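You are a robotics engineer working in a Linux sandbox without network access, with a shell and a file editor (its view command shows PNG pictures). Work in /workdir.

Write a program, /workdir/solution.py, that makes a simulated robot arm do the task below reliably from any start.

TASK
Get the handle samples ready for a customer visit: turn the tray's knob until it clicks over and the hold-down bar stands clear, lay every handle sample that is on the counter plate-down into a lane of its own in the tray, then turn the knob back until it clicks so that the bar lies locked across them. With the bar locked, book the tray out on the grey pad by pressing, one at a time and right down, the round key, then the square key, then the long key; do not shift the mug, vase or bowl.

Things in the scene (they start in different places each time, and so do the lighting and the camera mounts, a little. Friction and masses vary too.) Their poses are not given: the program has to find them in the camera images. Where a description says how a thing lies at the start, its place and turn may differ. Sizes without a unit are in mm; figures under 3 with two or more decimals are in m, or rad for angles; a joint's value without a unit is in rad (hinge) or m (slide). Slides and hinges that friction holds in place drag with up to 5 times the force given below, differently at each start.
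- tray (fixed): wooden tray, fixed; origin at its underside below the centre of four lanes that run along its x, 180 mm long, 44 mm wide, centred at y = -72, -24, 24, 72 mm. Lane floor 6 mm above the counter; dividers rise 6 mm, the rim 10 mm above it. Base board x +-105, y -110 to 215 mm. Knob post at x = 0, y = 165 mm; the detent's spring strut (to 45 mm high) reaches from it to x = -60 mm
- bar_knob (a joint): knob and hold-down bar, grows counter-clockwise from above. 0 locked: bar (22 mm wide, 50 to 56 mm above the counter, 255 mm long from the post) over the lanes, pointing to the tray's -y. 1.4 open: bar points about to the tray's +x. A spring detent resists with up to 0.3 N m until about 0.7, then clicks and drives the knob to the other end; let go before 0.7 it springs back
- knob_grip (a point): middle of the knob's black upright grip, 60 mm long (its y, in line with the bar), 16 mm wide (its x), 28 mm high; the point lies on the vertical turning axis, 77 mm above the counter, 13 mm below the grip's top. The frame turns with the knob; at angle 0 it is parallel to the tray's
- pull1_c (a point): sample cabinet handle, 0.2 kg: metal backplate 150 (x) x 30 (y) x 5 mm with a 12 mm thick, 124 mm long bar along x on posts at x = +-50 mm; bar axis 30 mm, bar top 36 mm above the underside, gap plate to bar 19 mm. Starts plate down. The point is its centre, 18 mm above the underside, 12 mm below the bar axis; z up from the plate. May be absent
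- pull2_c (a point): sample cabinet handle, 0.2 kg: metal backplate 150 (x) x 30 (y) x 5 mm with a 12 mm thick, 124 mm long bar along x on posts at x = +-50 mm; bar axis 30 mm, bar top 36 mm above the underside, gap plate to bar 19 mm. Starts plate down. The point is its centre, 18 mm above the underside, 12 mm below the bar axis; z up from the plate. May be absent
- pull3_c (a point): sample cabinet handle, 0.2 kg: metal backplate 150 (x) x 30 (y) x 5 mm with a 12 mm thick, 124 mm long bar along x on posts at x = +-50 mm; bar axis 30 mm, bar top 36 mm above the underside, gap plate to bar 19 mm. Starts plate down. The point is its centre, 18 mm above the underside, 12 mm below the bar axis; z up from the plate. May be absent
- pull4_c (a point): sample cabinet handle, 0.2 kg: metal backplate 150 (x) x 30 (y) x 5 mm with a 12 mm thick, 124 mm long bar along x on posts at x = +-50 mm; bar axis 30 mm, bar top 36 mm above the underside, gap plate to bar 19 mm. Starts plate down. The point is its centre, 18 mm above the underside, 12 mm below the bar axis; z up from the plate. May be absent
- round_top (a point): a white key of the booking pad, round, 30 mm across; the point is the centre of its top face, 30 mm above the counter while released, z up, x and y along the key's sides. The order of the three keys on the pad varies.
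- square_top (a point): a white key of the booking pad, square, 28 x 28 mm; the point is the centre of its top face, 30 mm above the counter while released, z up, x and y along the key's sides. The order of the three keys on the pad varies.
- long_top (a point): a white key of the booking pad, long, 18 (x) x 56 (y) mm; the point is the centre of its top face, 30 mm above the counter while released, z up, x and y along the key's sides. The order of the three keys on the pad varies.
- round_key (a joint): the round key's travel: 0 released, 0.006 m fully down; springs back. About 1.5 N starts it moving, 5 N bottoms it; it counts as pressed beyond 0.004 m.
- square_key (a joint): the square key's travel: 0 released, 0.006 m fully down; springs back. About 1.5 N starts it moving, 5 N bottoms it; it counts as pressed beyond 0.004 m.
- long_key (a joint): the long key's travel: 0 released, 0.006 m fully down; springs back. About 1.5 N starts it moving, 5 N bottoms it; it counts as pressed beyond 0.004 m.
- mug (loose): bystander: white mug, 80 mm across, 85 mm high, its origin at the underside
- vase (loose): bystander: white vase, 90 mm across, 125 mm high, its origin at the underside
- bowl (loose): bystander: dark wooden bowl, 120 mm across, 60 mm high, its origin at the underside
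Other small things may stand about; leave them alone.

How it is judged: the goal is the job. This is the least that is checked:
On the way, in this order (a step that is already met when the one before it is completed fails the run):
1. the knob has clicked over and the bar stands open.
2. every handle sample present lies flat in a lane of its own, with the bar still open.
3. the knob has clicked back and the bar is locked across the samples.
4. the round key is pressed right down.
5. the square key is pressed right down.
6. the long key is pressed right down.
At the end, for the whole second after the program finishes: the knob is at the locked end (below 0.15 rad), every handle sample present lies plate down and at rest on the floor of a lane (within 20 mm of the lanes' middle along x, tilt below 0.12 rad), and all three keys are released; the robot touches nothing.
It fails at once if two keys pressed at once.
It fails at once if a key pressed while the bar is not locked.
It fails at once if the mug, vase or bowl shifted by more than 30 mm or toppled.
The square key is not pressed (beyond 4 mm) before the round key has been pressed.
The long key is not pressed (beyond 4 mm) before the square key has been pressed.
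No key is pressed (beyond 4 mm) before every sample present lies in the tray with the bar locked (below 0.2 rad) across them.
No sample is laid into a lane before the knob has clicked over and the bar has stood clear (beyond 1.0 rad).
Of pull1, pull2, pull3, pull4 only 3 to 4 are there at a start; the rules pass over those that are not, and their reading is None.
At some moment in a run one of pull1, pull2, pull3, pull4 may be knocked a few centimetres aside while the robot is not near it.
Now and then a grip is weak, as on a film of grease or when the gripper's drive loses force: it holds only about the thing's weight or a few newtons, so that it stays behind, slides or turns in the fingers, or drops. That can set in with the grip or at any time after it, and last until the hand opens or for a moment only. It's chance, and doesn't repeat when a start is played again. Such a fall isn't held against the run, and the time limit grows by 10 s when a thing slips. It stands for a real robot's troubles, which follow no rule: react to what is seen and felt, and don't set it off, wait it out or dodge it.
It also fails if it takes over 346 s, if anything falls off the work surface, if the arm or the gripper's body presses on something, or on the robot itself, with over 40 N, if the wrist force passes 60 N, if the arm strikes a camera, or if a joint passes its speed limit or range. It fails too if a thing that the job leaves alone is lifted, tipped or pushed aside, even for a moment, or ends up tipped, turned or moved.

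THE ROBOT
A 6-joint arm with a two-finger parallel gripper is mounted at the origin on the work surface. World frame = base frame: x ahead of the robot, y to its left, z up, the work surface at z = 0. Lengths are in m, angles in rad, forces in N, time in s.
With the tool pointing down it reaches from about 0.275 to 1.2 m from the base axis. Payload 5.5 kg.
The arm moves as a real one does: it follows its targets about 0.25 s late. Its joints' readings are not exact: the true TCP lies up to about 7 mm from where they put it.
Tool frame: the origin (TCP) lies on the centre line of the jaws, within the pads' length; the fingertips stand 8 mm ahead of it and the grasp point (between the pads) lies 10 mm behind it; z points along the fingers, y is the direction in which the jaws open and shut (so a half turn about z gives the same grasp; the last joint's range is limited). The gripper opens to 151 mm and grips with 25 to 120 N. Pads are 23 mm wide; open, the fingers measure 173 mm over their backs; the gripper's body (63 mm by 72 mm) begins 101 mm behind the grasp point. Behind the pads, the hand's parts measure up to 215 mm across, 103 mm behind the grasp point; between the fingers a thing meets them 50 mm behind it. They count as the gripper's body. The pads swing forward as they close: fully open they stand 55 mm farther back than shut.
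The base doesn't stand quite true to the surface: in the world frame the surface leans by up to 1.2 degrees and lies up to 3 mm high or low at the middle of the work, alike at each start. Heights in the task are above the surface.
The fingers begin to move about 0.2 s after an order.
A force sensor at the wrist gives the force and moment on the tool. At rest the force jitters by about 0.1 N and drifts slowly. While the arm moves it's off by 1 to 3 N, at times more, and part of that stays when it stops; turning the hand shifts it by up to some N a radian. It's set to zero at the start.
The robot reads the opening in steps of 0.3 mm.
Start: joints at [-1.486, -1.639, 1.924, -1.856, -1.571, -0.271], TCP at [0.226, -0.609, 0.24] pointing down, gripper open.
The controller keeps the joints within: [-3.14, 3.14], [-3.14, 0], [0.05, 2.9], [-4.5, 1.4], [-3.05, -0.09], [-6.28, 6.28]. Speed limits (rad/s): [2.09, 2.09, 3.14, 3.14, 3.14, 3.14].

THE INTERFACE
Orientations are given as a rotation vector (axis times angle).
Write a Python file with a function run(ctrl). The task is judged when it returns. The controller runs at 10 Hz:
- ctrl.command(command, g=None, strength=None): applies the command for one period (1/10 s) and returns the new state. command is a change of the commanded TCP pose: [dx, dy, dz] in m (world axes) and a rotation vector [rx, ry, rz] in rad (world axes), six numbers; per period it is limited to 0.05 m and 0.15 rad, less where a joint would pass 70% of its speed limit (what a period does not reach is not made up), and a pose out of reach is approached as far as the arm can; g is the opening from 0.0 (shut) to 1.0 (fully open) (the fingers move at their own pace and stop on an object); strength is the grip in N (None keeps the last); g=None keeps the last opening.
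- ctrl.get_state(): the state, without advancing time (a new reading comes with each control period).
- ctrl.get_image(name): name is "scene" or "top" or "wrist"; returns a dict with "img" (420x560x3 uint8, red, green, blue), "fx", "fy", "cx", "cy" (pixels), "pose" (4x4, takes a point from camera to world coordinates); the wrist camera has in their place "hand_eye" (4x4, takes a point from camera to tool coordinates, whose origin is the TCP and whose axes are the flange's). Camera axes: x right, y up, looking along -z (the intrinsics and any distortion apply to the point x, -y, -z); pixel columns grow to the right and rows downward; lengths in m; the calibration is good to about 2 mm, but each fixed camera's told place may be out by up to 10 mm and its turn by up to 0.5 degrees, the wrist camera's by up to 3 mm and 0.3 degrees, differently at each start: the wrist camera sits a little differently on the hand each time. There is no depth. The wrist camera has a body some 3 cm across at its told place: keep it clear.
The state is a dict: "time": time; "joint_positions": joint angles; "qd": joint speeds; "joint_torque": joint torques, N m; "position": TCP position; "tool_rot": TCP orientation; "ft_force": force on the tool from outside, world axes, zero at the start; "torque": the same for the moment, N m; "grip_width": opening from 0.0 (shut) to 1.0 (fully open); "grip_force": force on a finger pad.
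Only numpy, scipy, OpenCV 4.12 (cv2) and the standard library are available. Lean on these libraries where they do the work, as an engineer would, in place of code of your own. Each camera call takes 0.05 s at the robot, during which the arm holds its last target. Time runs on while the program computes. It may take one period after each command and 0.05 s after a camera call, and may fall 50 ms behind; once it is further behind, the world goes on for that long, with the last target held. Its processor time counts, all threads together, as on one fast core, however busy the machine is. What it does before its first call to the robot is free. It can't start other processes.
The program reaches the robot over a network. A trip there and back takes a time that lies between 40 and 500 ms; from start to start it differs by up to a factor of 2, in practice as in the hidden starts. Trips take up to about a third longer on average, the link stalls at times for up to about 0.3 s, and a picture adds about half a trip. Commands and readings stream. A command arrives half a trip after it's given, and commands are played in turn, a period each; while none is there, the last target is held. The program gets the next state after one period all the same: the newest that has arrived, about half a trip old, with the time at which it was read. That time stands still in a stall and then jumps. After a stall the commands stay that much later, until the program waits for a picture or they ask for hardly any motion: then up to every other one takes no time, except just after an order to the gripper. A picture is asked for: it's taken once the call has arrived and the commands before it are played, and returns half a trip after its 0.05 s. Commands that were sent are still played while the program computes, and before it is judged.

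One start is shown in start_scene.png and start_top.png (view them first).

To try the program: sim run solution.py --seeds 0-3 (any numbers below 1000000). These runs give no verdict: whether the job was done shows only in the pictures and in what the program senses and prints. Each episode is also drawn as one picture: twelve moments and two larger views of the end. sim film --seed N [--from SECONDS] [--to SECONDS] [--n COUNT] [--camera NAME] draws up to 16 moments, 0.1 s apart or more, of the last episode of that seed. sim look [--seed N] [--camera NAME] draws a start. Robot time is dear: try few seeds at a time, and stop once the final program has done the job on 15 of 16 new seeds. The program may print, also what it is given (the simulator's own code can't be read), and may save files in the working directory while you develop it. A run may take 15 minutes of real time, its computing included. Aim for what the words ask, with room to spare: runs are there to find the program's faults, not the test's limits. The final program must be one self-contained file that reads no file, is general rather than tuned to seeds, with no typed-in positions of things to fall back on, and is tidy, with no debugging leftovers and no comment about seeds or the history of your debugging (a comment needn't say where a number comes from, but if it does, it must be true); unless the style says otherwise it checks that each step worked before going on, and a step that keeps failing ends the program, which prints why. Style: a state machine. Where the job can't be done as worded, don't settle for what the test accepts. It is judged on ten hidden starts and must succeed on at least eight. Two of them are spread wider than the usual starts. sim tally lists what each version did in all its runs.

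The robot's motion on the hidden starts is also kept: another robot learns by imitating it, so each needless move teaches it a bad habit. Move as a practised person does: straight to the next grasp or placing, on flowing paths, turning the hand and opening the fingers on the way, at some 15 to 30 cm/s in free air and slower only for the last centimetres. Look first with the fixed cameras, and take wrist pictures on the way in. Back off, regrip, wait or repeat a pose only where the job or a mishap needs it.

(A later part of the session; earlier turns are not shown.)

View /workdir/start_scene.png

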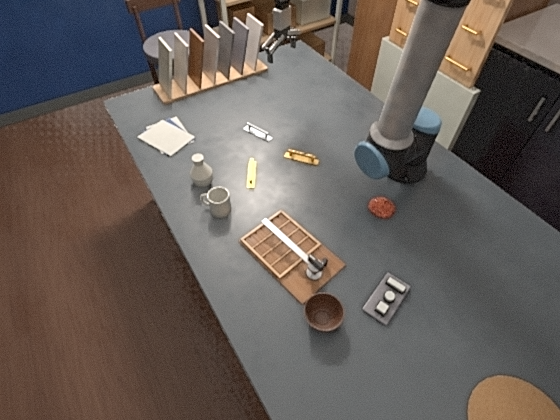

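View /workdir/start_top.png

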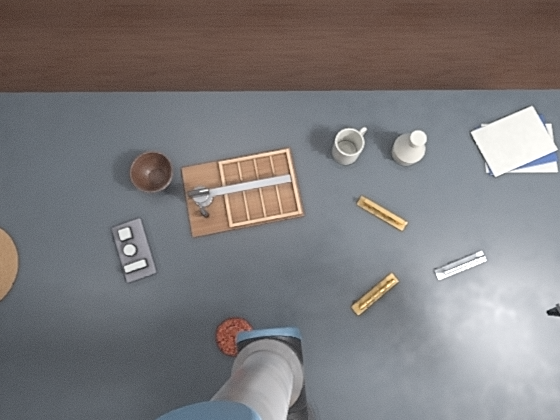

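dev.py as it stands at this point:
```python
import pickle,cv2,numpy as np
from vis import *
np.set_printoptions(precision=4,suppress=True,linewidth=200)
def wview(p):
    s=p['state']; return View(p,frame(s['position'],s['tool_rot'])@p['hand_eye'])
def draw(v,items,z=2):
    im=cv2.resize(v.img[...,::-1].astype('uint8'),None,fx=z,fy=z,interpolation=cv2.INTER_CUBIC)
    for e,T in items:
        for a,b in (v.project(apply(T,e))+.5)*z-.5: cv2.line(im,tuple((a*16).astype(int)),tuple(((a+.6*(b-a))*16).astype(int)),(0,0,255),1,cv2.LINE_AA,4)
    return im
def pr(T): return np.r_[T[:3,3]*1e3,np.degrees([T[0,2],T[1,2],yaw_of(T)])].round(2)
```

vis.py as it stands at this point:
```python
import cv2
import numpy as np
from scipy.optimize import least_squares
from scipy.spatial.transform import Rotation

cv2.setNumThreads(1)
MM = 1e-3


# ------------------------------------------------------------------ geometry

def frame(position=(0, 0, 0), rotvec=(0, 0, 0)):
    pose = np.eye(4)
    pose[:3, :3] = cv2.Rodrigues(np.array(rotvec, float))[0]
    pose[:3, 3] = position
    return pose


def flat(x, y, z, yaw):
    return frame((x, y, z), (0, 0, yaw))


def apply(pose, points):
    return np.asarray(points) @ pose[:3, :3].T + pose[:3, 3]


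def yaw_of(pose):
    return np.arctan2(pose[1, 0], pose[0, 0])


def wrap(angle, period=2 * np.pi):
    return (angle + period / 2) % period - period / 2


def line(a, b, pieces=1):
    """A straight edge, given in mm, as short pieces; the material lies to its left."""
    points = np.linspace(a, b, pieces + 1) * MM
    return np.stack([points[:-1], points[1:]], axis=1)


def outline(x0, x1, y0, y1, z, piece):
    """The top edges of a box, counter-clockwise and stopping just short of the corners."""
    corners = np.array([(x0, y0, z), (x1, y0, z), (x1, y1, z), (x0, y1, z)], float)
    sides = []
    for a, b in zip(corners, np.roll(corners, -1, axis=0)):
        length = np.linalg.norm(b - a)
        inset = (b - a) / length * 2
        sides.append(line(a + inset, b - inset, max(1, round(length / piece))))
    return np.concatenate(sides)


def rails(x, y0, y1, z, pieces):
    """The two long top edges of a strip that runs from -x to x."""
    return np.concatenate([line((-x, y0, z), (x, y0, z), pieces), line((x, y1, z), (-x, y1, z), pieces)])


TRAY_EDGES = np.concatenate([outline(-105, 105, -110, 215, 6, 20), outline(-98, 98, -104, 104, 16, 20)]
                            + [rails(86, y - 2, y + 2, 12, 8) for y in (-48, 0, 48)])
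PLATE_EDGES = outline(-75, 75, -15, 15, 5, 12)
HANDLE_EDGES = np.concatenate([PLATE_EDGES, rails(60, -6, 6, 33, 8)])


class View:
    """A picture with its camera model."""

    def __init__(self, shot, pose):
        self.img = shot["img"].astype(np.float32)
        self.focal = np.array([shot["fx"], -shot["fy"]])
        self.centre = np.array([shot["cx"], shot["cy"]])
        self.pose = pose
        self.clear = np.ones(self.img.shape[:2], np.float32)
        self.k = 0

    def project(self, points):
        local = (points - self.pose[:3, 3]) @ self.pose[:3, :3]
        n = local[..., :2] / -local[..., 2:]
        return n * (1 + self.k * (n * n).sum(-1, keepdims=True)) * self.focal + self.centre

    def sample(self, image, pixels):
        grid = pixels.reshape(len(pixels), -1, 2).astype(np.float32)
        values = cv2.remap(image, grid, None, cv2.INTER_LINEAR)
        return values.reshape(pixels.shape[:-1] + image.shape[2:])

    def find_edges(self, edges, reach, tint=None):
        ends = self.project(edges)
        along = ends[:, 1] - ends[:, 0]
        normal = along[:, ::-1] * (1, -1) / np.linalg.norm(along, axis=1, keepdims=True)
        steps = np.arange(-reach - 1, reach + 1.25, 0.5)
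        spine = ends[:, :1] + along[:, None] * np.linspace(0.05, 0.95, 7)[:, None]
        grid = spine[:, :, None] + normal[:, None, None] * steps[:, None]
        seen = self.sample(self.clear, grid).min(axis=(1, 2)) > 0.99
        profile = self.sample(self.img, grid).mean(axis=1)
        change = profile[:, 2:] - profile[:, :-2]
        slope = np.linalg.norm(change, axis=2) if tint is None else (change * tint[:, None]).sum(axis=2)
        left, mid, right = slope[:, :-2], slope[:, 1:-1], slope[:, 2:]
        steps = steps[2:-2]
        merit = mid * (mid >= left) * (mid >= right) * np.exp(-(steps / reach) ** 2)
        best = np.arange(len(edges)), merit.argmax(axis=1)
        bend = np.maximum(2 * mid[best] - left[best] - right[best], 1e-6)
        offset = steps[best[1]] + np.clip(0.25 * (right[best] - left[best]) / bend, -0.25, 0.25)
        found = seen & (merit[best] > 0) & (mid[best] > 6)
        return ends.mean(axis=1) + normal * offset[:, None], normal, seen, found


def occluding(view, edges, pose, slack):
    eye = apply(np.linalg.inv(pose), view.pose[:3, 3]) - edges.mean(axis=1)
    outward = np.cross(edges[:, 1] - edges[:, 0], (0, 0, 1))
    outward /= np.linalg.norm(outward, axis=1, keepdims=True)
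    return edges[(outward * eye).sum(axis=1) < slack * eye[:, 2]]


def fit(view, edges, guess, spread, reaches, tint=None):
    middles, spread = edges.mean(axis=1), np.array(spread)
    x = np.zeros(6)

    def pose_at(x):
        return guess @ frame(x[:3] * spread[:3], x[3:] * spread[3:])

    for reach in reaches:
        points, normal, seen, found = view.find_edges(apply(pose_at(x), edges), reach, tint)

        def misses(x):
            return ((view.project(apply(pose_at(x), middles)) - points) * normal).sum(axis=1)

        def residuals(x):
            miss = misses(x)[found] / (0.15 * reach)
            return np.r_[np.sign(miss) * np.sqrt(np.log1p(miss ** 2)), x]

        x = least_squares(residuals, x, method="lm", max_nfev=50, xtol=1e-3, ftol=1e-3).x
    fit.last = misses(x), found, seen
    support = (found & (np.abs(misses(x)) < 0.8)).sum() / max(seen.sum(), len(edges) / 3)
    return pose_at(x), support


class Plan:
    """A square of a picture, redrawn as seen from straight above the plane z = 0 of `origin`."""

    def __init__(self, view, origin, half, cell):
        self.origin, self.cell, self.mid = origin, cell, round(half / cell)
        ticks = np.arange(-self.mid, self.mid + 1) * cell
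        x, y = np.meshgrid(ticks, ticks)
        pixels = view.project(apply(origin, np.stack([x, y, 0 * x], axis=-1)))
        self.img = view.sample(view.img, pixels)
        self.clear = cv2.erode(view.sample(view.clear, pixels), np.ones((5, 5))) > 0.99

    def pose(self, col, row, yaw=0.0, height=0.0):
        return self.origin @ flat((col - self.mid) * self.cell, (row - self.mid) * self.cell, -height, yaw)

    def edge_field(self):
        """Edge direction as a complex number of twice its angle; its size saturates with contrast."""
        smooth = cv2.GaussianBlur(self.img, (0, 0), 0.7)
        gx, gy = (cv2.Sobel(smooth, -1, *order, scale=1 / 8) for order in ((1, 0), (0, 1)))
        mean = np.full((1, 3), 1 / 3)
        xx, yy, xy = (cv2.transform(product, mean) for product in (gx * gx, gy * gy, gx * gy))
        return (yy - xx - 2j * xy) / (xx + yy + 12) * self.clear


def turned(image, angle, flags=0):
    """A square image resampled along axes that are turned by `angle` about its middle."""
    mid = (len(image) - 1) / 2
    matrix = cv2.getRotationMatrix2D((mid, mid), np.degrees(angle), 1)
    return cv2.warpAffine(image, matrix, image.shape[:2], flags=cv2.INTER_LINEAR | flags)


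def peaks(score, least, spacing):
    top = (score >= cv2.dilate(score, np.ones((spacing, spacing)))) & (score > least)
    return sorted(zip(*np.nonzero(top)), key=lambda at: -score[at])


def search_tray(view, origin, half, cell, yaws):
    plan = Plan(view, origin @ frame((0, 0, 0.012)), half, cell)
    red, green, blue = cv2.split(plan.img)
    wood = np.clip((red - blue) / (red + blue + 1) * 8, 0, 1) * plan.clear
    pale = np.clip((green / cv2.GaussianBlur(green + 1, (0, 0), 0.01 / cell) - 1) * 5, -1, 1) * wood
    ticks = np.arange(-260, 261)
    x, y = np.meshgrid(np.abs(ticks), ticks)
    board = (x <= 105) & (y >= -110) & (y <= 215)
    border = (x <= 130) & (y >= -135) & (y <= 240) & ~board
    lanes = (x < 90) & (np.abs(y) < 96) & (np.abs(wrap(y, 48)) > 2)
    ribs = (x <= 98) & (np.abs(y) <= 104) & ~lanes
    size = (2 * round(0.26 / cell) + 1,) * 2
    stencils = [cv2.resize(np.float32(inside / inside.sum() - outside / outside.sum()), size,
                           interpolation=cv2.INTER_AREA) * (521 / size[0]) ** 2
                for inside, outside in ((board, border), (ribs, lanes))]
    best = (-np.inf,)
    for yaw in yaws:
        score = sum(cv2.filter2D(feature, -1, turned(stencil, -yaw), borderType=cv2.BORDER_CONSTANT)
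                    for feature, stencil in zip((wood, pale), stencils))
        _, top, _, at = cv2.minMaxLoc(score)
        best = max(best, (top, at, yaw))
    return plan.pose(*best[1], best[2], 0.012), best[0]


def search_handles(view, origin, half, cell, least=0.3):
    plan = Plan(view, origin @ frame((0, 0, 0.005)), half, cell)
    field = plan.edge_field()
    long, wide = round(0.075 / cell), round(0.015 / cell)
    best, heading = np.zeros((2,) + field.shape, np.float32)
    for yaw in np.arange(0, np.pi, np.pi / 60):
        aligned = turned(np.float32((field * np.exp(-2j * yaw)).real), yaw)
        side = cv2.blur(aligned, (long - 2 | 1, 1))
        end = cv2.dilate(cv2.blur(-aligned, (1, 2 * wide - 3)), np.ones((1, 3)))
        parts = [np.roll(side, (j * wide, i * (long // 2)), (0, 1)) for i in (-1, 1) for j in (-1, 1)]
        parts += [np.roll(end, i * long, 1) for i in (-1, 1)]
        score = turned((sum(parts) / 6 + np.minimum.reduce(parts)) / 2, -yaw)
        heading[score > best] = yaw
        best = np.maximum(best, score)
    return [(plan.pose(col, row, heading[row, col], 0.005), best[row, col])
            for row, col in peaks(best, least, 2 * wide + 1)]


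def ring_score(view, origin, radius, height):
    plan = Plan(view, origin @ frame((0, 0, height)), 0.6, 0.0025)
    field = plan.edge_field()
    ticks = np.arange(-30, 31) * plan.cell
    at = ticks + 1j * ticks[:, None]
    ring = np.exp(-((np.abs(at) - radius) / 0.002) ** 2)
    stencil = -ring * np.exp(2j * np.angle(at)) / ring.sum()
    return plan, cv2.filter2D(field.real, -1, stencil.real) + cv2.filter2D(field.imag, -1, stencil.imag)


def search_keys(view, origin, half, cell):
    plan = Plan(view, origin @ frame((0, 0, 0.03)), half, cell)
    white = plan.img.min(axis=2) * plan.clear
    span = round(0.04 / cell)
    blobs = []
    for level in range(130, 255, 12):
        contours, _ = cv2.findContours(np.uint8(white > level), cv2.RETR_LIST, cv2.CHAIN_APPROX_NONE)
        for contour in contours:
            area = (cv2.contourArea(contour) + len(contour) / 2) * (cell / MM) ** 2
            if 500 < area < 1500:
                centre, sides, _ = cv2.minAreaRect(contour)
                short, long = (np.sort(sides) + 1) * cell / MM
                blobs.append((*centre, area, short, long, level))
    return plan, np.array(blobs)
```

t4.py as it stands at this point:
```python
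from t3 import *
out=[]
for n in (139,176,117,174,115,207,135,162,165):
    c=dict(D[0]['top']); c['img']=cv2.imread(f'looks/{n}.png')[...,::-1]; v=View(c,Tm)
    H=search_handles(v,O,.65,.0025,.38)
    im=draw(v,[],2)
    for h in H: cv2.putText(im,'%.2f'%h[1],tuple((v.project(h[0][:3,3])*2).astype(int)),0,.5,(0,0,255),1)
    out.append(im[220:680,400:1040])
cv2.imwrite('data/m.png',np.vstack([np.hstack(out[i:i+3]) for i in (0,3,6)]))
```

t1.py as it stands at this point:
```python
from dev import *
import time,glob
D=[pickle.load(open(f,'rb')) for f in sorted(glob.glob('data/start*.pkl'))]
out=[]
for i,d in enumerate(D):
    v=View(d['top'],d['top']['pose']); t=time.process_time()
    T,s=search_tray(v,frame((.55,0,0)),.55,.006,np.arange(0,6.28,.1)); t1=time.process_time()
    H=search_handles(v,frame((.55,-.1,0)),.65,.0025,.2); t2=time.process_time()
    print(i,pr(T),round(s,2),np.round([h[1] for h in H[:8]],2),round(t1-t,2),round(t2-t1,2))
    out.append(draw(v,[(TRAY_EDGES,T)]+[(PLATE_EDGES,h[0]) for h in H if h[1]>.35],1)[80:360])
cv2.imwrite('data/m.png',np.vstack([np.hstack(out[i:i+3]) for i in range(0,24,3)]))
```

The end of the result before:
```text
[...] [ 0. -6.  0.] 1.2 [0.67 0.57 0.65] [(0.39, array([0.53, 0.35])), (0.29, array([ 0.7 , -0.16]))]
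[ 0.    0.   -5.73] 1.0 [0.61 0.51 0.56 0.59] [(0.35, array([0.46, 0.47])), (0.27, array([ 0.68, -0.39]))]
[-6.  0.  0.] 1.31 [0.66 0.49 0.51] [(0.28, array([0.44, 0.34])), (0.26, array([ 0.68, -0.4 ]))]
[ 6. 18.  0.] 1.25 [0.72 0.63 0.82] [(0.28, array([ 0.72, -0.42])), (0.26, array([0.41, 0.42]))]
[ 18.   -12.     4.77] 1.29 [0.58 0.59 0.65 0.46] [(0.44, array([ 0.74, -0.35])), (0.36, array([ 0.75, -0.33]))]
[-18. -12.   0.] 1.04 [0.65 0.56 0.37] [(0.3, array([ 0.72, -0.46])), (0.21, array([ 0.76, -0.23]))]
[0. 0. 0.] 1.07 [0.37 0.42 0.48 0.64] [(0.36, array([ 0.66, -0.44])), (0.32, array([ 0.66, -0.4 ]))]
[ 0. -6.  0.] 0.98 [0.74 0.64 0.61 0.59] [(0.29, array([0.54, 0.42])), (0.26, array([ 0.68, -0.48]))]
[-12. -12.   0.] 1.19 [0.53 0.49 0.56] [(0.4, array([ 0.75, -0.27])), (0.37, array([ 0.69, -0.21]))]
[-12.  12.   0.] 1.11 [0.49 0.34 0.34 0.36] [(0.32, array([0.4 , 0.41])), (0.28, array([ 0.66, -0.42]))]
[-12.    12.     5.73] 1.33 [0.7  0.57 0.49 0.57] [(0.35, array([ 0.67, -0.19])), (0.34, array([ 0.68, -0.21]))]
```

```bash
cd /workdir; cat > solution.py <<'E'
"""Open the tray's bar, lay the handle samples into its lanes, lock the bar and book the tray out.

The top camera finds everything roughly; a wrist picture on the way in gives the exact pose, by
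fitting the thing's edges. Contacts are finished by feel. `Job` is the state machine.

Poses are 4x4 matrices in the world frame. A hand pose has its origin at the TCP, z up the arm,
x towards the wrist camera and the jaws moving along y. Lengths are in m, models in mm.
"""
from collections import Counter
from itertools import product

import cv2
import numpy as np
from scipy.optimize import least_squares
from scipy.spatial.distance import cdist
from scipy.spatial.transform import Rotation

cv2.setNumThreads(1)
inv, norm = np.linalg.inv, np.linalg.norm

MM = 1e-3
PERIOD = 0.1
FAST, NEAR, TURN_RATE = 0.27, 0.10, 1.1     # m/s in free air, m/s close to things, rad/s
REACH = (0.29, 0.88)                        # distances from the base at which things are sought
ATTEMPTS = 4

JAW_SPAN = 151 * MM
JAW_LOOK, JAW_GRASP, JAW_RELEASE = 52 * MM, 32 * MM, 28 * MM
GRIP = 28.0                                 # N; so light that a jammed sample slides in the pads
FINGERTIP = 8 * MM                          # ahead of the TCP

LANES = (72 * MM, 24 * MM, -24 * MM, -72 * MM)
LANE_FLOOR = 6 * MM
KNOB_Y, KNOB_HEIGHT, KNOB_WIDTH = 165 * MM, 77 * MM, 16 * MM
BAR_LOCKED, BAR_OPEN = 0.0, 1.4
BAR_THICKNESS = 12 * MM                     # of a sample's bar
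GRASP_HEIGHT = 22 * MM                      # TCP above a sample's underside
CARRY_HEIGHT = 58 * MM                      # a carried sample's underside above the counter
LOOK_HEIGHT = 115 * MM                      # TCP above the counter for a close wrist picture
KEY_TOP, KEY_TRAVEL = 30 * MM, 6 * MM
KEY_SHAPES = {"round": (30, 30, 0.79), "square": (28, 28, 0.96), "long": (18, 56, 0.96)}  # sides, fill


class GiveUp(Exception):
    """The job can't go on."""


# ---------------------------------------------------------------------------------- geometry

def frame(position=(0, 0, 0), rotvec=(0, 0, 0)):
    pose = np.eye(4)
    pose[:3, :3] = cv2.Rodrigues(np.array(rotvec, float))[0]
    pose[:3, 3] = position
    return pose


def flat(x=0.0, y=0.0, z=0.0, yaw=0.0):
    return frame((x, y, z), (0, 0, yaw))


def raised(pose, height):
    return flat(z=height) @ pose


def apply(pose, points):
    return np.asarray(points) @ pose[:3, :3].T + pose[:3, 3]


def local(origin, pose):
    """Where `pose` lies in the frame `origin`."""
    return apply(inv(origin), pose[:3, 3])


def yaw_of(pose):
    return np.arctan2(pose[1, 0], pose[0, 0])


def wrap(value, period=2 * np.pi):
    return (value + period / 2) % period - period / 2


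def facing(pose, yaw):
    """`pose` or its half turn, whichever heads closer to `yaw`."""
    return pose if np.cos(yaw_of(pose) - yaw) >= 0 else pose @ flat(yaw=np.pi)


def spine(handle):
    """Points along a sample's length, in plan."""
    return apply(handle, np.linspace((-0.06, 0, 0), (0.06, 0, 0), 9))[:, :2]


def gap(handle, other):
    return cdist(spine(handle), spine(other)).min()


TOOL_IN_HAND = frame(rotvec=(np.pi, 0, 0))


# ------------------------------------------------------------------------------- edge models

def line(a, b, pieces=1):
    """A straight edge as short pieces; the material lies to its left."""
    points = np.linspace(a, b, pieces + 1) * MM
    return np.stack([points[:-1], points[1:]], axis=1)


def rails(x, y0, y1, z, pieces):
    """The two long top edges of a strip that runs from -x to x."""
    return np.concatenate([line((-x, y0, z), (x, y0, z), pieces), line((x, y1, z), (-x, y1, z), pieces)])


def outline(x, y0, y1, z, pieces):
    """The four top edges of a box, stopping short of its corners."""
    return np.concatenate([rails(x - 2, y0, y1, z, pieces[0]),
                           line((x, y0 + 2, z), (x, y1 - 2, z), pieces[1]),
                           line((-x, y1 - 2, z), (-x, y0 + 2, z), pieces[1])])


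TRAY_EDGES = np.concatenate([outline(105, -110, 215, 6, (10, 16)), outline(98, -104, 104, 16, (10, 10))]
                            + [rails(86, y - 2, y + 2, 12, 8) for y in (-48, 0, 48)])
HANDLE_EDGES = np.concatenate([outline(75, -15, 15, 5, (10, 5)), rails(58, -6, 6, 33, 6)])
# The outline of a fully open finger and its inner link, in the tool frame.
FINGER_EDGES = np.concatenate([line((9, 75.5, -49), (-9, 75.5, -49), 3),
                               line((-11.4, 75.5, -51), (-11.4, 75.5, -59), 2),
                               line((11.4, 83.5, -49), (11.4, 80, -49)),
                               line((11.4, 85, -71), (11.4, 85, -53), 3),
                               line((12, 55, -96.75), (12, 20, -108.4), 3)])
GRIPPER_EDGES = np.concatenate([FINGER_EDGES, FINGER_EDGES[:, ::-1] * (1, -1, 1)])


# ------------------------------------------------------------------------------------ vision

class View:
    """A picture with its camera model; `clear` marks the pixels that show the scene."""

    def __init__(self, shot, pose):
        self.img = shot["img"].astype(np.float32)
        self.focal = np.array([shot["fx"], -shot["fy"]])
        self.centre = np.array([shot["cx"], shot["cy"]])
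        self.pose = pose
        self.clear = np.ones(self.img.shape[:2], np.float32)

    def project(self, points):
        rays = (points - self.pose[:3, 3]) @ self.pose[:3, :3]
        return rays[..., :2] / -rays[..., 2:] * self.focal + self.centre

    def sample(self, image, pixels):
        grid = pixels.reshape(len(pixels), -1, 2).astype(np.float32)
        return cv2.remap(image, grid, None, cv2.INTER_LINEAR).reshape(pixels.shape[:-1] + image.shape[2:])

    def hide_gripper(self, tool, opening):
        half = opening / 2 / MM
        tip = np.sqrt(80 ** 2 - half ** 2) - 72
        finger = list(product((half - 1, half + 12), (tip + 1, tip - 45)))
        links = [(half + 4, tip - 28), (half + 35, tip - 28), (half + 35, tip - 45), (42, -115), (6, -115)]
        body = list(product((0, 38), (-118, -140)))
        for part, side in product((finger, links, body), (1, -1)):
            corners = np.array([(x, side * y, z) for y, z in part for x in (-13, 13)]) * MM
            hull = cv2.convexHull(np.int32(self.project(apply(tool, corners)).round()))
            cv2.fillConvexPoly(self.clear, hull, 0)

    def find_edges(self, edges, reach, tint):
        """Search up to `reach` pixels across each piece; `tint` is the colour step from outside in."""
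        ends = self.project(edges)
        along = ends[:, 1] - ends[:, 0]
        normal = along[:, ::-1] * (1, -1) / norm(along, axis=1, keepdims=True)
        steps = np.arange(-reach - 1, reach + 1.25, 0.5)
        stations = ends[:, :1] + along[:, None] * np.linspace(0.05, 0.95, 7)[:, None]
        grid = stations[:, :, None] + normal[:, None, None] * steps[:, None]
        seen = self.sample(self.clear, grid).min(axis=(1, 2)) > 0.99
        profile = self.sample(self.img, grid).mean(axis=1)
        change = profile[:, 2:] - profile[:, :-2]
        slope = norm(change, axis=2) if tint is None else (change * tint[:, None]).sum(axis=2)
        left, mid, right, steps = slope[:, :-2], slope[:, 1:-1], slope[:, 2:], steps[2:-2]
        merit = mid * (mid >= left) * (mid >= right) * np.exp(-(steps / reach) ** 2)
        best = np.arange(len(edges)), merit.argmax(axis=1)
        bend = np.maximum(2 * mid[best] - left[best] - right[best], 1e-6)
        offset = steps[best[1]] + np.clip(0.25 * (right[best] - left[best]) / bend, -0.25, 0.25)
        found = seen & (merit[best] > 0) & (mid[best] > 6)
        return ends.mean(axis=1) + normal * offset[:, None], normal, seen, found

    def sharp_edges(self, edges, pose, slack):
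        """Those top edges whose side face is turned away from the camera, or nearly so."""
        eye = local(pose, self.pose) - edges.mean(axis=1)
        outward = np.cross(edges[:, 1] - edges[:, 0], (0, 0, 1))
        return edges[(outward * eye).sum(axis=1) < slack * eye[:, 2] * norm(outward, axis=1)]

    def fit(self, edges, guess, spread, reaches, tint=None):
        """The pose near `guess` that lays `edges` on the picture, and the share that it explains.

        `spread` is the guess's uncertainty along and about its own axes.
        """
        middles, spread, x = edges.mean(axis=1), np.array(spread), np.zeros(6)

        def pose_at(x):
            return guess @ frame(x[:3] * spread[:3], x[3:] * spread[3:])

        def misses(x):
            return ((self.project(apply(pose_at(x), middles)) - points) * normal).sum(axis=1)

        def residuals(x):
            miss = misses(x)[found] / (0.15 * reach)
            return np.r_[np.sign(miss) * np.sqrt(np.log1p(miss ** 2)), x]

        for reach in reaches:
            points, normal, seen, found = self.find_edges(apply(pose_at(x), edges), reach, tint)
            x = least_squares(residuals, x, method="lm", max_nfev=50, xtol=1e-3, ftol=1e-3).x
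        return pose_at(x), (found & (np.abs(misses(x)) < 1)).sum() / max(seen.sum(), len(edges) / 4)


class Plan:
    """A square of a picture, redrawn as a plan of the plane `height` above `origin`."""

    def __init__(self, view, origin, height, half, cell):
        self.origin, self.cell, self.mid = origin, cell, round(half / cell)
        ticks = np.arange(-self.mid, self.mid + 1) * cell
        x, y = np.meshgrid(ticks, ticks)
        pixels = view.project(apply(origin, np.stack([x, y, np.full_like(x, height)], axis=-1)))
        self.img = view.sample(view.img, pixels)
        self.clear = cv2.erode(view.sample(view.clear, pixels), np.ones((5, 5))) > 0.99

    def pose(self, row, col, yaw=0.0):
        return self.origin @ flat((col - self.mid) * self.cell, (row - self.mid) * self.cell, 0, yaw)

    def edge_field(self):
        """Edge direction as a complex number of twice its angle; its size saturates with contrast."""
        smooth = cv2.GaussianBlur(self.img, (0, 0), 0.7)
        gx, gy = (cv2.Sobel(smooth, -1, *order, scale=1 / 8) for order in ((1, 0), (0, 1)))
        xx, yy, xy = (cv2.transform(term, np.full((1, 3), 1 / 3)) for term in (gx * gx, gy * gy, gx * gy))
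        return (yy - xx - 2j * xy) / (xx + yy + 12) * self.clear


def turned(image, angle):
    """A square image resampled along axes that are turned by `angle` about its middle."""
    mid = (len(image) - 1) / 2
    return cv2.warpAffine(image, cv2.getRotationMatrix2D((mid, mid), np.degrees(angle), 1), image.shape)


def peaks(score, least, spacing):
    top = (score >= cv2.dilate(score, np.ones((spacing, spacing)))) & (score > least)
    return sorted(zip(*np.nonzero(top)), key=lambda at: -score[at])


def woodiness(colours):
    red, blue = colours[..., 0], colours[..., 2]
    return np.clip((red - blue) / (red + blue + 1) * 8, 0, 1)


def tray_stencils():
    """Zero-mean masks at 1 mm: the board against its surroundings, the ribs against the lanes."""
    ticks = np.arange(-260, 261)
    x, y = np.meshgrid(np.abs(ticks), ticks)
    board = (x <= 105) & (y >= -110) & (y <= 215)
    border = (x <= 130) & (y >= -135) & (y <= 240) & ~board
    lanes = (x < 90) & (np.abs(y) < 96) & (np.abs(wrap(y, 48)) > 2)
    ribs = (x <= 98) & (np.abs(y) <= 104) & ~lanes
    return [np.float32(inside / inside.sum() - outside / outside.sum())
            for inside, outside in ((board, border), (ribs, lanes))]


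TRAY_STENCILS = tray_stencils()


def search_tray(view, origin, half, cell, yaws):
    """The place and turn about `origin` that looks most like a wooden board with pale ribs."""
    plan = Plan(view, origin, 12 * MM, half, cell)
    wood, green = woodiness(plan.img) * plan.clear, plan.img[..., 1]
    pale = np.clip((green / cv2.GaussianBlur(green + 1, (0, 0), 0.01 / cell) - 1) * 5, -1, 1) * wood
    size = 2 * round(0.26 / cell) + 1
    stencils = [cv2.resize(stencil, (size, size), interpolation=cv2.INTER_AREA) for stencil in TRAY_STENCILS]
    matches = []
    for yaw in yaws:
        score = sum(cv2.filter2D(feature, -1, turned(stencil, -yaw), borderType=cv2.BORDER_CONSTANT)
                    for feature, stencil in zip((wood, pale), stencils))
        _, best, _, (col, row) = cv2.minMaxLoc(score)
        matches.append((best, row, col, yaw))
    return plan.pose(*max(matches)[1:])


def fit_tray(view, guess, spread, reaches):
    edges = view.sharp_edges(TRAY_EDGES, guess, 0.1)
    on_board = edges[:, 0, 2:] < 10 * MM
    return view.fit(edges, guess, spread, reaches, np.where(on_board, (1, 0, -1), (0.5, 0.8, 0.4)))


def search_handles(view, origin, half, cell, least):
    """Outlines of a sample's plate as (pose, score, brightness of the surroundings), best first."""
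    plan = Plan(view, origin, 5 * MM, half, cell)
    field = plan.edge_field()
    long, wide = round(75 * MM / cell), round(15 * MM / cell)
    best, heading = np.zeros((2,) + field.shape, np.float32)
    for yaw in np.arange(0, np.pi, np.pi / 60):
        aligned = turned(np.float32((field * np.exp(-2j * yaw)).real), yaw)
        side = cv2.blur(aligned, ((long - 2) | 1, 1))
        end = cv2.dilate(cv2.blur(-aligned, (1, 2 * wide - 3)), np.ones((1, 3)))
        parts = [np.roll(side, (j * wide, i * (long // 2)), (0, 1)) for i in (-1, 1) for j in (-1, 1)]
        parts += [np.roll(end, i * long, 1) for i in (-1, 1)]
        score = turned((sum(parts) / 6 + np.minimum.reduce(parts)) / 2, -yaw)
        heading[score > best] = yaw
        best = np.maximum(best, score)
    light = cv2.blur(plan.img[..., 1], (long, long))
    return [(plan.pose(*at, heading[at]), best[at], light[at]) for at in peaks(best, least, wide | 1)]


def fit_handle(view, guess, spread, reaches=(4, 3, 2)):
    return view.fit(view.sharp_edges(HANDLE_EDGES, guess, 0.2), guess, spread, reaches)


def search_bystanders(view, origin, half):
    """The tall round things, as rows of x, y, radius and height."""
    def rings(radius, height):
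        plan = Plan(view, origin, height, half, 2.5 * MM)
        field, ticks = plan.edge_field(), np.arange(-24, 25) * plan.cell
        at = ticks + 1j * ticks[:, None]
        ring = np.exp(-((np.abs(at) - radius) / (2 * MM)) ** 2)
        stencil = -ring * np.exp(2j * np.angle(at)) / ring.sum()
        return plan, cv2.filter2D(field.real, -1, stencil.real) + cv2.filter2D(field.imag, -1, stencil.imag)

    plan, rims = rings(40 * MM, 85 * MM)
    vases = (rings(22 * MM, 125 * MM)[1] + cv2.dilate(rings(45 * MM, 45 * MM)[1], np.ones((3, 3)))) / 2
    things = [(*plan.pose(*at)[:2, 3], 45 * MM, 125 * MM) for at in peaks(vases, 0.5, 21)[:1]]
    for at in peaks(rims, 0.62, 21):
        place = plan.pose(*at)[:2, 3]
        if all(norm(place - thing[:2]) > 60 * MM for thing in things):
            things.append((*place, 70 * MM, 85 * MM))      # wide enough for the mug's ear at any turn
    return np.reshape(things, (-1, 4))


def search_keys(view, origin, half, cell):
    """The counter point under each key, by name: three white shapes, evenly spaced in a row."""
    plan = Plan(view, origin, KEY_TOP, half, cell)
    white = plan.img.min(axis=2) * plan.clear
    options = {name: [] for name in KEY_SHAPES}
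    for level in range(120, 255, 11):
        for contour in cv2.findContours(np.uint8(white > level), cv2.RETR_LIST, cv2.CHAIN_APPROX_NONE)[0]:
            area = cv2.contourArea(contour)
            if not 400 < area * (cell / MM) ** 2 < 1400:
                continue
            (col, row), sides, _ = cv2.minAreaRect(contour)
            shape = (*((np.sort(sides) + 1) * cell / MM), area / np.prod(sides))
            for name, ideal in KEY_SHAPES.items():
                error = norm(np.subtract(shape, ideal) / (3, 3, 0.06))
                if error < 3:
                    options[name].append((error, row, col))
    for name, blobs in options.items():
        options[name] = []
        for blob in sorted(blobs):
            if all(norm(np.subtract(blob, kept)[1:]) * cell > 10 * MM for kept in options[name]):
                options[name].append(blob)
    best, least = None, 8
    for trio in map(np.array, product(*options.values())):
        places = trio[:, 1:] * cell
        distances = cdist(places, places)
        middle = places[distances.sum(axis=1).argmin()]
        error = trio[:, 0].sum() + norm(middle - places.mean(axis=0)) / (1.5 * MM)
        if 80 * MM < distances.max() < 130 * MM and error < least:
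            best, least = trio, error
    return None if best is None else {name: plan.pose(*blob[1:]) for name, blob in zip(options, best)}


def bar_angle(view, tray):
    """The knob's angle, from the metal bar crossing the wood around the post; None if unseen."""
    angles = np.arange(-0.1, 1.55, 0.02)
    across, along = np.meshgrid(np.array([-17, -6, 6, 17]) * MM, np.linspace(-34, -90, 15) * MM)
    strip = np.stack([across, along, np.full_like(along, 56 * MM)], axis=-1)
    pixels = view.project(np.array([apply(tray @ flat(y=KNOB_Y, yaw=angle), strip) for angle in angles]))
    seen = view.sample(view.clear, pixels).min(axis=2) > 0.99
    step = woodiness(view.sample(view.img, pixels)) @ (0.5, -0.5, -0.5, 0.5)
    score = (step * seen).sum(axis=1) / np.maximum(seen.sum(axis=1), 6)
    return angles[score > score.max() - 0.05].mean() if score.max() > 0.4 else None


# ------------------------------------------------------------------------------------ motion

class Arm:
    """Smooth paths, feel and pictures. `goal` is the commanded x, y, z, yaw and two lean angles."""

    def __init__(self, ctrl):
        self.ctrl = ctrl
        self.state = ctrl.get_state()
        self.goal = self.coordinates(self.hand, 0.0)
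        self.velocity = np.zeros(6)
        self.rest_force = self.state["ft_force"]
        self.mount_error = np.eye(4)

    @staticmethod
    def coordinates(pose, near_yaw):
        axis = np.cross((0, 0, 1), pose[:3, 2])
        lean = axis / np.sinc(np.arccos(np.clip(pose[2, 2], -1, 1)) / np.pi)
        yaw = near_yaw + wrap(yaw_of(frame(rotvec=-lean) @ pose) - near_yaw)
        return np.r_[pose[:3, 3], yaw, lean[:2]]

    @staticmethod
    def pose(q):
        return frame(q[:3], (q[4], q[5], 0)) @ flat(yaw=q[3])

    @property
    def hand(self):
        return frame(self.state["position"], self.state["tool_rot"]) @ TOOL_IN_HAND

    @property
    def target(self):
        return self.pose(self.goal)

    @property
    def opening(self):
        return self.state["grip_width"] * JAW_SPAN

    @property
    def force(self):
        return self.state["ft_force"] - self.rest_force

    def step(self, q, jaws=None):
        turn = Rotation.from_matrix(self.pose(q)[:3, :3] @ self.target[:3, :3].T).as_rotvec()
        self.velocity, self.goal = q - self.goal, q
        opening = None if jaws is None else jaws / JAW_SPAN
        self.state = self.ctrl.command([*self.velocity[:3], *turn], opening, None if jaws is None else GRIP)

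    def hold(self, periods, jaws=None):
        for _ in range(periods):
            self.step(self.goal, jaws)
            jaws = None

    def path(self, *legs):
        """One point a period through legs of (pose, speed), with corners and speed changes rounded."""
        points, times = [self.goal], [0.0]
        for pose, speed in legs:
            points.append(self.coordinates(pose, points[-1][3]))
            change = points[-1] - points[-2]
            times.append(times[-1] + max(norm(change[:3]) / speed, norm(change[3:]) / TURN_RATE, 1e-3))
        window = np.array([1, 3, 4, 3, 1]) / 12
        clock = np.arange(2 - len(window), np.ceil(times[-1] / PERIOD) + len(window)) * PERIOD
        return np.transpose([np.convolve(np.interp(clock, times, values), window, "valid")
                             for values in np.transpose(points)])

    def move(self, *legs, jaws=None, jaws_after=0, going=lambda: True):
        """Follow the legs; if `going` turns false on the way, brake and return False."""
        for count, q in enumerate(self.path(*legs)):
            self.step(q, jaws if count == jaws_after else None)
            if not going():
                for share in (0.7, 0.55, 0.4):
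                    self.step(self.goal + share * self.velocity)
                return False
        return True

    def grasp(self, width):
        """Close the jaws; True if they hold something of about this width firmly."""
        self.hold(1, jaws=0.0)
        for _ in range(18):
            self.hold(1)
            if self.state["grip_force"] > 0.6 * GRIP:
                break
        return self.state["grip_force"] > 0.6 * GRIP and abs(self.opening - width) < 4 * MM

    def release(self, opening):
        """Open the jaws; returns the wrist picture taken meanwhile."""
        self.hold(3, jaws=opening)
        view = self.look(0)
        for _ in range(10):
            if self.opening > opening - 6 * MM:
                break
            self.hold(1)
        return view

    def press(self, limit, depth, lead):
        """Creep down until the force passes `limit`, or by `depth` at most; True on contact.

        The arm is stiff and its readings come late, so the target never runs more than `lead`
        ahead of the last height at which the hand was felt to be free.
        """
        lowest = self.goal[2] - depth
        for _ in range(150):
            height = self.state["position"][2]
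            arrived = height < self.goal[2] + lead + 0.5 * MM
            if self.force[2] > limit + (0 if arrived else 6):
                return True
            if height < lowest + 0.1 * MM:
                break
            drop = np.clip(self.goal[2] - max(height - lead, lowest), 0, lead / 4)
            self.step(self.goal - (0, 0, drop, 0, 0, 0))
        return False

    def calibrate(self):
        """Find how the wrist camera really sits from where it sees the open fingers."""
        shot = self.ctrl.get_image("wrist")
        dark = np.full((len(GRIPPER_EDGES), 3), -0.6)
        error, support = View(shot, shot["hand_eye"]).fit(
            GRIPPER_EDGES, np.eye(4), (2 * MM,) * 3 + (0.002, 0.002, 0.003), (12, 8, 5, 3), dark)
        if support > 0.6:
            self.mount_error = error

    def look(self, settle=2):
        """A wrist picture with the hand at rest."""
        self.hold(settle)
        for _ in range(3):
            shot = self.ctrl.get_image("wrist")
            self.state = self.ctrl.get_state()
            if norm(self.state["qd"]) < 0.02:
                break
        self.rest_force = self.state["ft_force"]
        tool = self.hand @ TOOL_IN_HAND
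        view = View(shot, tool @ inv(self.mount_error) @ shot["hand_eye"])
        view.hide_gripper(tool, self.opening)
        return view

    def overview(self):
        shot = self.ctrl.get_image("top")
        return View(shot, shot["pose"])


# ----------------------------------------------------------------------------- state machine

class Job:
    """Each state is a method that does one step, checks it and returns the next state."""

    def __init__(self, ctrl):
        self.arm = Arm(ctrl)
        self.failures = Counter()
        self.tray = None            # pose of the tray, whose z = 0 is the counter
        self.knob = None            # the same, moved so that its post lies on the axis as felt
        self.bar = BAR_LOCKED       # the knob's angle as last seen
        self.loose = []             # poses of the samples still to be laid in
        self.count = 0              # how many samples there are
        self.laid = {}              # lane -> pose of the sample in it
        self.sample = None          # pose of the sample being fetched
        self.held = None            # its pose in the hand
        self.bystanders = None
        self.keys = None            # name -> the counter point under that key
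        self.to_press = list(KEY_SHAPES)
        self.key_error = None       # how much higher than expected the last key bottomed

    def run(self):
        state = self.survey
        try:
            while state:
                state = state()
            print("The samples are locked in the tray and it is booked out.")
        except GiveUp as reason:
            print(f"Stopped: {reason}.")
        self.arm.move((raised(self.arm.target, 60 * MM), FAST / 2))
        self.arm.hold(3)

    def retry(self, trouble, state):
        self.failures[trouble] += 1
        if self.failures[trouble] >= ATTEMPTS:
            raise GiveUp(f"{trouble}, {ATTEMPTS} times")
        print(f"{self.arm.state['time']:.1f} s: {trouble}")
        return state

    # Helpers

    def counter_at(self, pose):
        """The counter under `pose`, heading the same way."""
        relative = inv(self.tray) @ pose
        return self.tray @ flat(*relative[:2, 3], 0, yaw_of(relative))

    def over_tray(self, pose, margin):
        return np.all(np.abs(local(self.tray, pose)[:2] - (0, 52 * MM)) < np.array([105, 163]) * MM + margin)

    def lane_of(self, handle):
        """The lane on whose floor a sample lies, or None."""
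        ends = apply(inv(self.tray) @ handle, [(-0.075, 0, 0), (0.075, 0, 0)])
        for lane in LANES:
            if np.all(np.abs(ends - (0, lane, LANE_FLOOR)) < np.array([92, 8.5, 4]) * MM):
                return lane
        return None

    def clearance(self, hand, loaded=False):
        """Least distance from the hand, and the sample in it, to a bystander that stands as high."""
        links = [(x, y, 30) for x in (-15, 15) for y in (-50, -25, 0, 25, 50)]
        fingers = list(product((-12, 12), (-28, 0, 28), [-10]))
        plate = list(product(range(-75, 76, 30), (-15, 15), [-22])) if loaded else []
        points = apply(hand, np.array(links + fingers + plate) * MM)
        beside = cdist(points[:, :2], self.bystanders[:, :2]) - self.bystanders[:, 2]
        above = apply(inv(self.tray), points)[:, 2:] - self.bystanders[:, 3]
        return np.maximum(beside, above).min(initial=1.0)

    def travel(self, goal, height, loaded=False):
        """Legs straight up to `height` and across to `goal`, over any bystander in the way."""
        start = self.arm.target
        if norm(start[:2, 3] - goal[:2, 3]) < 25 * MM:
            return [(goal, FAST)]
        rise = max(height - local(self.tray, start)[2], 0)
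        first = self.arm.coordinates(raised(start, rise), self.arm.goal[3])
        course = [self.arm.pose(q) for q in np.linspace(first, self.arm.coordinates(goal, first[3]), 15)]
        room = min(20 * MM, *(self.clearance(course[end], loaded) - 3 * MM for end in (0, -1)))
        for extra in np.arange(0, 0.12, 0.015):
            if min(self.clearance(raised(pose, extra), loaded) for pose in course) > room:
                break
        legs = [(raised(course[0], extra), FAST / 2)]
        return legs + [(raised(course[-3], extra), FAST)] * bool(extra) + [(goal, FAST)]

    def spot_samples(self, view):
        """The samples that the top camera shows on the counter; glare excuses a faint outline."""
        things = [key[:2, 3] for key in self.keys.values()] + list(self.bystanders[:, :2])
        samples = []
        for pose, score, light in search_handles(view, self.counter_at(flat(0.5, -0.05)), 0.65, 2.5 * MM, 0.25):
            if (REACH[0] < norm(pose[:2, 3]) < REACH[1] and not self.over_tray(pose, 5 * MM)
                    and (score > 0.47 or light > 190) and cdist(spine(pose), things).min() > 55 * MM
                    and all(gap(pose, other) > 30 * MM for other in samples)):
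                samples.append(pose)
        return samples[:len(LANES)]

    def knob_grasp(self, angle):
        return self.knob @ flat(0, KNOB_Y, KNOB_HEIGHT, angle - np.pi / 2)

    def turn_knob(self, end):
        """Turn the knob past its click to just short of `end`; True if it is then seen there."""
        arm, grasp = self.arm, self.knob_grasp(self.bar)
        over = raised(grasp, 42 * MM)
        arm.move(*self.travel(over, KNOB_HEIGHT + 42 * MM), (grasp, NEAR), jaws=JAW_GRASP + 10 * MM, jaws_after=3)
        if arm.grasp(KNOB_WIDTH):
            shift = np.zeros(6)
            for q in arm.path((self.knob_grasp(end + 0.07 * np.sign(self.bar - end)), NEAR)):
                shift[:2] += (arm.force[:2] - np.clip(arm.force[:2], -3, 3)) * 0.004 * MM
                arm.step(q + shift)
            self.knob = flat(*shift[:2]) @ self.knob
        angle = bar_angle(arm.release(JAW_LOOK), self.tray)
        if angle is None:
            arm.move((raised(arm.target, 0.12), FAST))
            angle = bar_angle(arm.look(), self.tray)
        if angle is None:
            raise GiveUp("the hold-down bar can't be seen")
        self.bar = min((BAR_LOCKED, BAR_OPEN), key=lambda stop: abs(stop - angle))
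        if abs(angle - self.bar) > 0.1:
            self.bar = angle
        if self.bar != end:
            arm.move((raised(arm.target, 42 * MM), NEAR))
        return self.bar == end

    # States

    def survey(self):
        view, middle = self.arm.overview(), flat(0.55)
        self.arm.calibrate()
        tray = search_tray(view, middle, 0.5, 6 * MM, np.arange(0, 2 * np.pi, 0.1))
        self.tray, support = fit_tray(view, tray, (0.01, 0.01, 1e-5, 1e-5, 1e-5, 0.05), (4, 3, 2, 2))
        if support < 0.4:
            return self.retry("the tray isn't in the top picture", self.survey)
        self.keys = search_keys(view, middle, 0.7, 1.5 * MM)
        if not self.keys:
            return self.retry("the booking pad isn't in the top picture", self.survey)
        self.bystanders = search_bystanders(view, middle, 0.65)
        self.loose = self.spot_samples(view)
        self.count = len(self.loose)
        if not self.loose:
            return self.retry("no sample is in the top picture", self.survey)
        return self.locate_tray

    def locate_tray(self):
        self.arm.move((self.tray @ flat(0, KNOB_Y - 50 * MM, 0.16, -np.pi / 2), FAST), jaws=JAW_GRASP + 10 * MM)
        view = self.arm.look()
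        guess = search_tray(view, self.tray, 0.26, 2 * MM, [0.0])
        tray, support = fit_tray(view, guess, (0.01, 0.01, 0.01, 0.015, 0.015, 0.03), (8, 5, 3, 2, 2))
        if support < 0.6:
            self.tray = guess
            return self.retry("the tray doesn't match the wrist picture", self.locate_tray)
        # The top camera is off by about as much for everything else.
        offset = flat(*(tray[:2, 3] - self.tray[:2, 3]))
        self.tray = self.knob = tray
        self.loose = [self.counter_at(offset @ pose) for pose in self.loose]
        self.keys = {name: self.counter_at(offset @ pose) for name, pose in self.keys.items()}
        self.bystanders[:, :2] += offset[:2, 3]
        return self.open_bar

    def open_bar(self):
        if not self.turn_knob(BAR_OPEN):
            return self.retry("the bar didn't open", self.open_bar)
        return self.next_sample

    def next_sample(self):
        if not self.loose:
            return self.lock_bar
        self.loose.sort(key=lambda pose: norm(local(self.tray, pose)))
        self.sample = self.loose.pop(0)
        return self.sight_sample

    def sight_sample(self):
        spot = facing(self.counter_at(self.sample), yaw_of(self.tray))
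        beside_knob = abs(local(self.knob, self.arm.target)[1] - KNOB_Y) < 40 * MM
        legs = self.travel(spot @ flat(z=LOOK_HEIGHT), 0.12 if beside_knob else 0.075)
        self.arm.move(*legs, jaws=JAW_LOOK, jaws_after=6)
        view = self.arm.look()
        for pose, _, _ in search_handles(view, spot, 0.15, 1.5 * MM, 0.35):
            if norm(local(spot, pose)) > 70 * MM:
                continue
            pose, support = fit_handle(view, pose, (3 * MM, 2 * MM, 3 * MM, 0.002, 0.002, 0.03))
            if support > 0.6:
                self.sample = facing(pose, yaw_of(spot))
                return self.grasp_sample
        raise GiveUp("a sample isn't where it was seen")

    def grasp_sample(self):
        arm = self.arm
        shifts = np.array([0, -10, 10, -20, 20, -30, 30]) * MM
        shift = max(shifts, key=lambda x: min(self.clearance(self.sample @ flat(x, 0, GRASP_HEIGHT)), 8 * MM))
        grasp = self.sample @ flat(shift, 0, GRASP_HEIGHT)
        arm.move((raised(grasp, 45 * MM), FAST * 0.7), (grasp, NEAR), jaws=JAW_GRASP)
        if not arm.grasp(BAR_THICKNESS):
            arm.release(JAW_GRASP)
            return self.retry("the grip on a sample is poor", self.sight_sample)
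        self.held = inv(grasp) @ self.sample
        return self.place_sample

    def place_sample(self):
        arm = self.arm
        lane = [lane for lane in LANES[-self.count:] + LANES if lane not in self.laid][0]

        def holding():
            return arm.opening > BAR_THICKNESS / 2

        over = self.tray @ flat(0, lane, CARRY_HEIGHT - 10 * MM) @ inv(self.held)
        if not arm.move(*self.travel(over, CARRY_HEIGHT + GRASP_HEIGHT, loaded=True), going=holding):
            raise GiveUp("dropped")
        view = arm.look()
        tray, support = fit_tray(view, self.tray, (2 * MM, 2 * MM, 2 * MM, 0.004, 0.004, 0.005), (4, 3, 2))
        if support > 0.5:
            self.tray = tray
        seen, support = fit_handle(view, arm.hand @ self.held, (5 * MM, MM, 3 * MM, 0.02, 0.02, 0.01))
        rest = self.tray @ flat(0, lane, LANE_FLOOR)
        down = rest @ inv(self.held)
        arm.move((raised(down, 20 * MM), NEAR * 1.5), (raised(down, 2.5 * MM), NEAR / 2))
        arm.press(3.0, 6 * MM, 0.7 * MM)
        arm.hold(5)
        view = arm.release(JAW_RELEASE)
        self.laid[lane] = rest
        return self.next_sample

    def lock_bar(self):
        if not self.turn_knob(BAR_LOCKED):
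            return self.retry("the bar didn't lock", self.lock_bar)
        return self.locate_keys

    def locate_keys(self):
        places = np.array([local(self.tray, key) for key in self.keys.values()])
        row = max((a - b for a, b in product(places, repeat=2)), key=norm)
        pad = facing(self.tray @ flat(*places.mean(axis=0), np.arctan2(row[0], -row[1])), self.arm.goal[3])
        self.arm.move(*self.travel(pad @ flat(-30 * MM, 0, LOOK_HEIGHT + 10 * MM), 0.125), jaws=0.0, jaws_after=6)
        keys = search_keys(self.arm.look(), pad, 0.1, 0.7 * MM)
        if not keys:
            return self.retry("the keys don't match the wrist picture", self.locate_keys)
        self.keys = keys
        return self.press_key

    def press_key(self):
        arm, name = self.arm, self.to_press[0]
        top = self.keys[name] @ flat(z=KEY_TOP + FINGERTIP + (self.key_error or 0))
        start = KEY_TRAVEL - (5 * MM if self.key_error is None else 1.5 * MM)
        legs = [(raised(top, 14 * MM), FAST * 0.6), (raised(top, -start), NEAR / 2)]
        if self.key_error is not None:
            legs.insert(0, (raised(arm.target, KEY_TRAVEL + 16 * MM), NEAR))
        arm.move(*legs)
        if not arm.press(8.0, 12 * MM, 0.6 * MM):
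            raise GiveUp(f"the {name} key didn't bottom")
        arm.hold(5)
        self.key_error = local(self.keys[name], arm.hand)[2] - (KEY_TOP + FINGERTIP - KEY_TRAVEL)
        self.to_press.pop(0)
        return self.press_key if self.to_press else None


def run(ctrl):
    Job(ctrl).run()
E
cat > harness.py <<'E'

# ---- development harness
import pickle as _pk, time as _t, os as _os
class _Rec:
    def __init__(s,c):
        s.c=c; s.log=[]; s.pics=[]; s.ev=[]; s.name='%x'%(int(_t.time()*1e5)%2**32); s.job=None
    def get_state(s): return s.c.get_state()
    def command(s,c,g=None,f=None):
        if _HOOK: c,g,f=_HOOK(s,c,g,f)
        st=s.c.command(c,g,f); s.log.append((s.job.arm.goal.copy(),g,st)); s.put(('s',s.log[-1])); return st
    def get_image(s,n):
        b=s.c.get_state(); im=s.c.get_image(n); d=dict(im); d.update(before=b,state=s.c.get_state(),i=len(s.log),tag=s.tag); s.put(('p',d)); return im
    def put(s,x): _pk.dump(x,s.f); s.f.flush()
_HOOK=None
def run(ctrl):
    r=_Rec(ctrl); r.f=open(f'/workdir/runs/{r.name}.pkl','wb'); print('log',r.name); r.tag=''
    j=Job(r); r.job=j
    def wrapit(n):
        f=getattr(j,n)
        def g():
            r.tag=n; r.put(('e',(n,len(r.log),ctrl.get_state()['time'],{k:v for k,v in vars(j).items() if k!='arm' and not callable(v)},j.arm.mount_error))); return f()
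        setattr(j,n,g)
    import inspect
    for n,f in vars(Job).items():
        if callable(f) and n!='run' and len(inspect.signature(f).parameters)==1 and not n.startswith(('_','holding')): wrapit(n)
    j.run(); r.put(('e',('end',len(r.log),ctrl.get_state()['time'],{k:v for k,v in vars(j).items() if k!='arm' and not callable(v)},j.arm.mount_error)))
E
mkdir -p runs; cat > dev.py <<'E'
import pickle,cv2,numpy as np,glob,os,sys
from solution import *
np.set_printoptions(precision=2,suppress=True,linewidth=220)
def load(n):
    f=open(f'runs/{n}.pkl','rb'); d={'s':[],'p':[],'e':[]}
    while 1:
        try: k,x=pickle.load(f); d[k].append(x)
        except Exception: break
    return d['s'],d['p'],d['e']
def latest(k=1): return [os.path.basename(f)[:-4] for f in sorted(glob.glob('runs/*.pkl'),key=os.path.getmtime)[-k:]]
def hand(s): return frame(s['position'],s['tool_rot'])@TOOL_IN_HAND
def wview(p,me=np.eye(4)):
    if 'pose' in p: return View(p,p['pose'])
    s=p['state']; tool=frame(s['position'],s['tool_rot']); v=View(p,tool@inv(me)@p['hand_eye']); v.hide_gripper(tool,s['grip_width']*JAW_SPAN); return v
def draw(v,items,z=1):
    im=v.img[...,::-1].copy(); im[...,0]+=50*(v.clear<.5)
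    im=cv2.resize(im.clip(0,255).astype('uint8'),None,fx=z,fy=z,interpolation=cv2.INTER_CUBIC)
    for e,T in items:
        for a,b in (v.project(apply(T,e))+.5)*z-.5: cv2.line(im,tuple((a*16).astype(int)),tuple(((a+.6*(b-a))*16).astype(int)),(0,0,255),1,cv2.LINE_AA,4)
    return im
def pr(T): return np.r_[T[:3,3]*1e3,np.degrees([T[0,2],T[1,2],yaw_of(T)])].round(2)
def sheet(I,w=3,f='data/m.png'):
    I=list(I); I+=[I[0]*0]*(-len(I)%w); cv2.imwrite(f,np.vstack([np.hstack(I[i:i+w]) for i in range(0,len(I),w)]))
def dump(L,a,b):
    for i in range(a,min(b,len(L))):
        q,g,s=L[i]; print(i,'%.2f'%s['time'],q[:3]*1e3,round(q[3],2),(s['position']-q[:3])*1e3,s['ft_force'].round(1),'tz %.2f'%s['torque'][2],'w %.1f f %.1f'%(s['grip_width']*151,s['grip_force']),g if g is not None else '')
E
cat > t6.py <<'E'
from dev import *
import time
class C:
    def __init__(s,d): s.d=d
    def get_state(s): return s.d['state']
    def get_image(s,n): return s.d[n]
for f in sorted(glob.glob('data/start*.pkl')):
    j=Job(C(pickle.load(open(f,'rb')))); t=time.process_time(); r=j.survey()
    print(r.__name__,round(time.process_time()-t,2),pr(j.tray)[[0,1,5]],j.count,len(j.bystanders) if j.keys else None,j.keys and [pr(k)[:2].round() for k in j.keys.values()])
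E
OMP_NUM_THREADS=1 python3 t6.py
```

```text
locate_tray 0.97 [629.43 159.86  10.21] 4 3 [array([429., 476.]), array([525., 480.]), array([477., 484.])]
locate_tray 0.91 [480.3  128.13 -11.54] 4 3 [array([484., 536.]), array([449., 501.]), array([403., 482.])]
locate_tray 0.86 [610.42 -73.6   -9.54] 3 3 [array([474., 279.]), array([518., 259.]), array([430., 299.])]
locate_tray 0.91 [467.94 -62.31   1.94] 3 3 [array([503., 277.]), array([591., 237.]), array([548., 259.])]
locate_tray 0.87 [628.32 -27.35  -5.36] 4 3 [array([345., 397.]), array([391., 381.]), array([434., 361.])]
locate_tray 0.86 [496.35  -3.5  -10.07] 4 2 [array([551., 326.]), array([503., 324.]), array([599., 328.])]
locate_tray 0.9 [633.57  86.71  -2.65] 4 2 [array([477., 448.]), array([526., 454.]), array([434., 424.])]
locate_tray 0.89 [521.9   -1.1   -6.04] 4 3 [array([473., 399.]), array([568., 407.]), array([520., 401.])]
locate_tray 0.91 [552.06   5.42   6.32] 4 2 [array([435., 413.]), array([522., 455.]), array([480., 430.])]
locate_tray 0.95 [581.33 -70.63   6.09] 3 3 [array([467., 401.]), array([418., 398.]), array([371., 391.])]
locate_tray 0.94 [459.79  19.53 -10.85] 3 2 [array([551., 319.]), array([595., 297.]), array([511., 345.])]
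locate_tray 0.88 [549.43  85.45  -8.44] 4 3 [array([370., 431.]), array([463., 452.]), array([416., 440.])]
locate_tray 0.91 [458.42  33.45  -5.53] 3 3 [array([467., 388.]), array([509., 366.]), array([424., 413.])]
locate_tray 0.91 [423.46  49.72  -7.67] 3 2 [array([492., 334.]), array([538., 320.]), array([587., 321.])]
locate_tray 0.94 [453.89  96.04   8.56] 4 3 [array([409., 458.]), array([505., 444.]), array([457., 452.])]
locate_tray 0.93 [525.99  -7.82 -10.4 ] 3 2 [array([412., 372.]), array([505., 342.]), array([459., 361.])]
locate_tray 0.88 [499.08  59.51  -3.66] 3 3 [array([370., 428.]), array([416., 442.]), array([463., 451.])]
locate_tray 0.87 [491.4  108.14  -3.12] 4 3 [array([576., 401.]), array([480., 410.]), array([529., 413.])]
locate_tray 0.83 [615.64  96.55  -9.81] 3 3 [array([469., 378.]), array([378., 349.]), array([424., 362.])]
locate_tray 0.82 [448.87  75.17  -9.63] 4 2 [array([397., 375.]), array([494., 384.]), array([446., 386.])]
locate_tray 0.81 [593.63 106.73   0.47] 4 2 [array([582., 394.]), array([532., 394.]), array([486., 398.])]
locate_tray 0.85 [506.5    1.45  -9.64] 3 3 [array([452., 410.]), array([405., 424.]), array([359., 443.])]
locate_tray 0.81 [667.41 -49.21  -9.41] 4 3 [array([456., 381.]), array([408., 371.]), array([361., 365.])]
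locate_tray 0.79 [484.79  56.84   3.22] 4 3 [array([504., 431.]), array([407., 425.]), array([455., 428.])]
```

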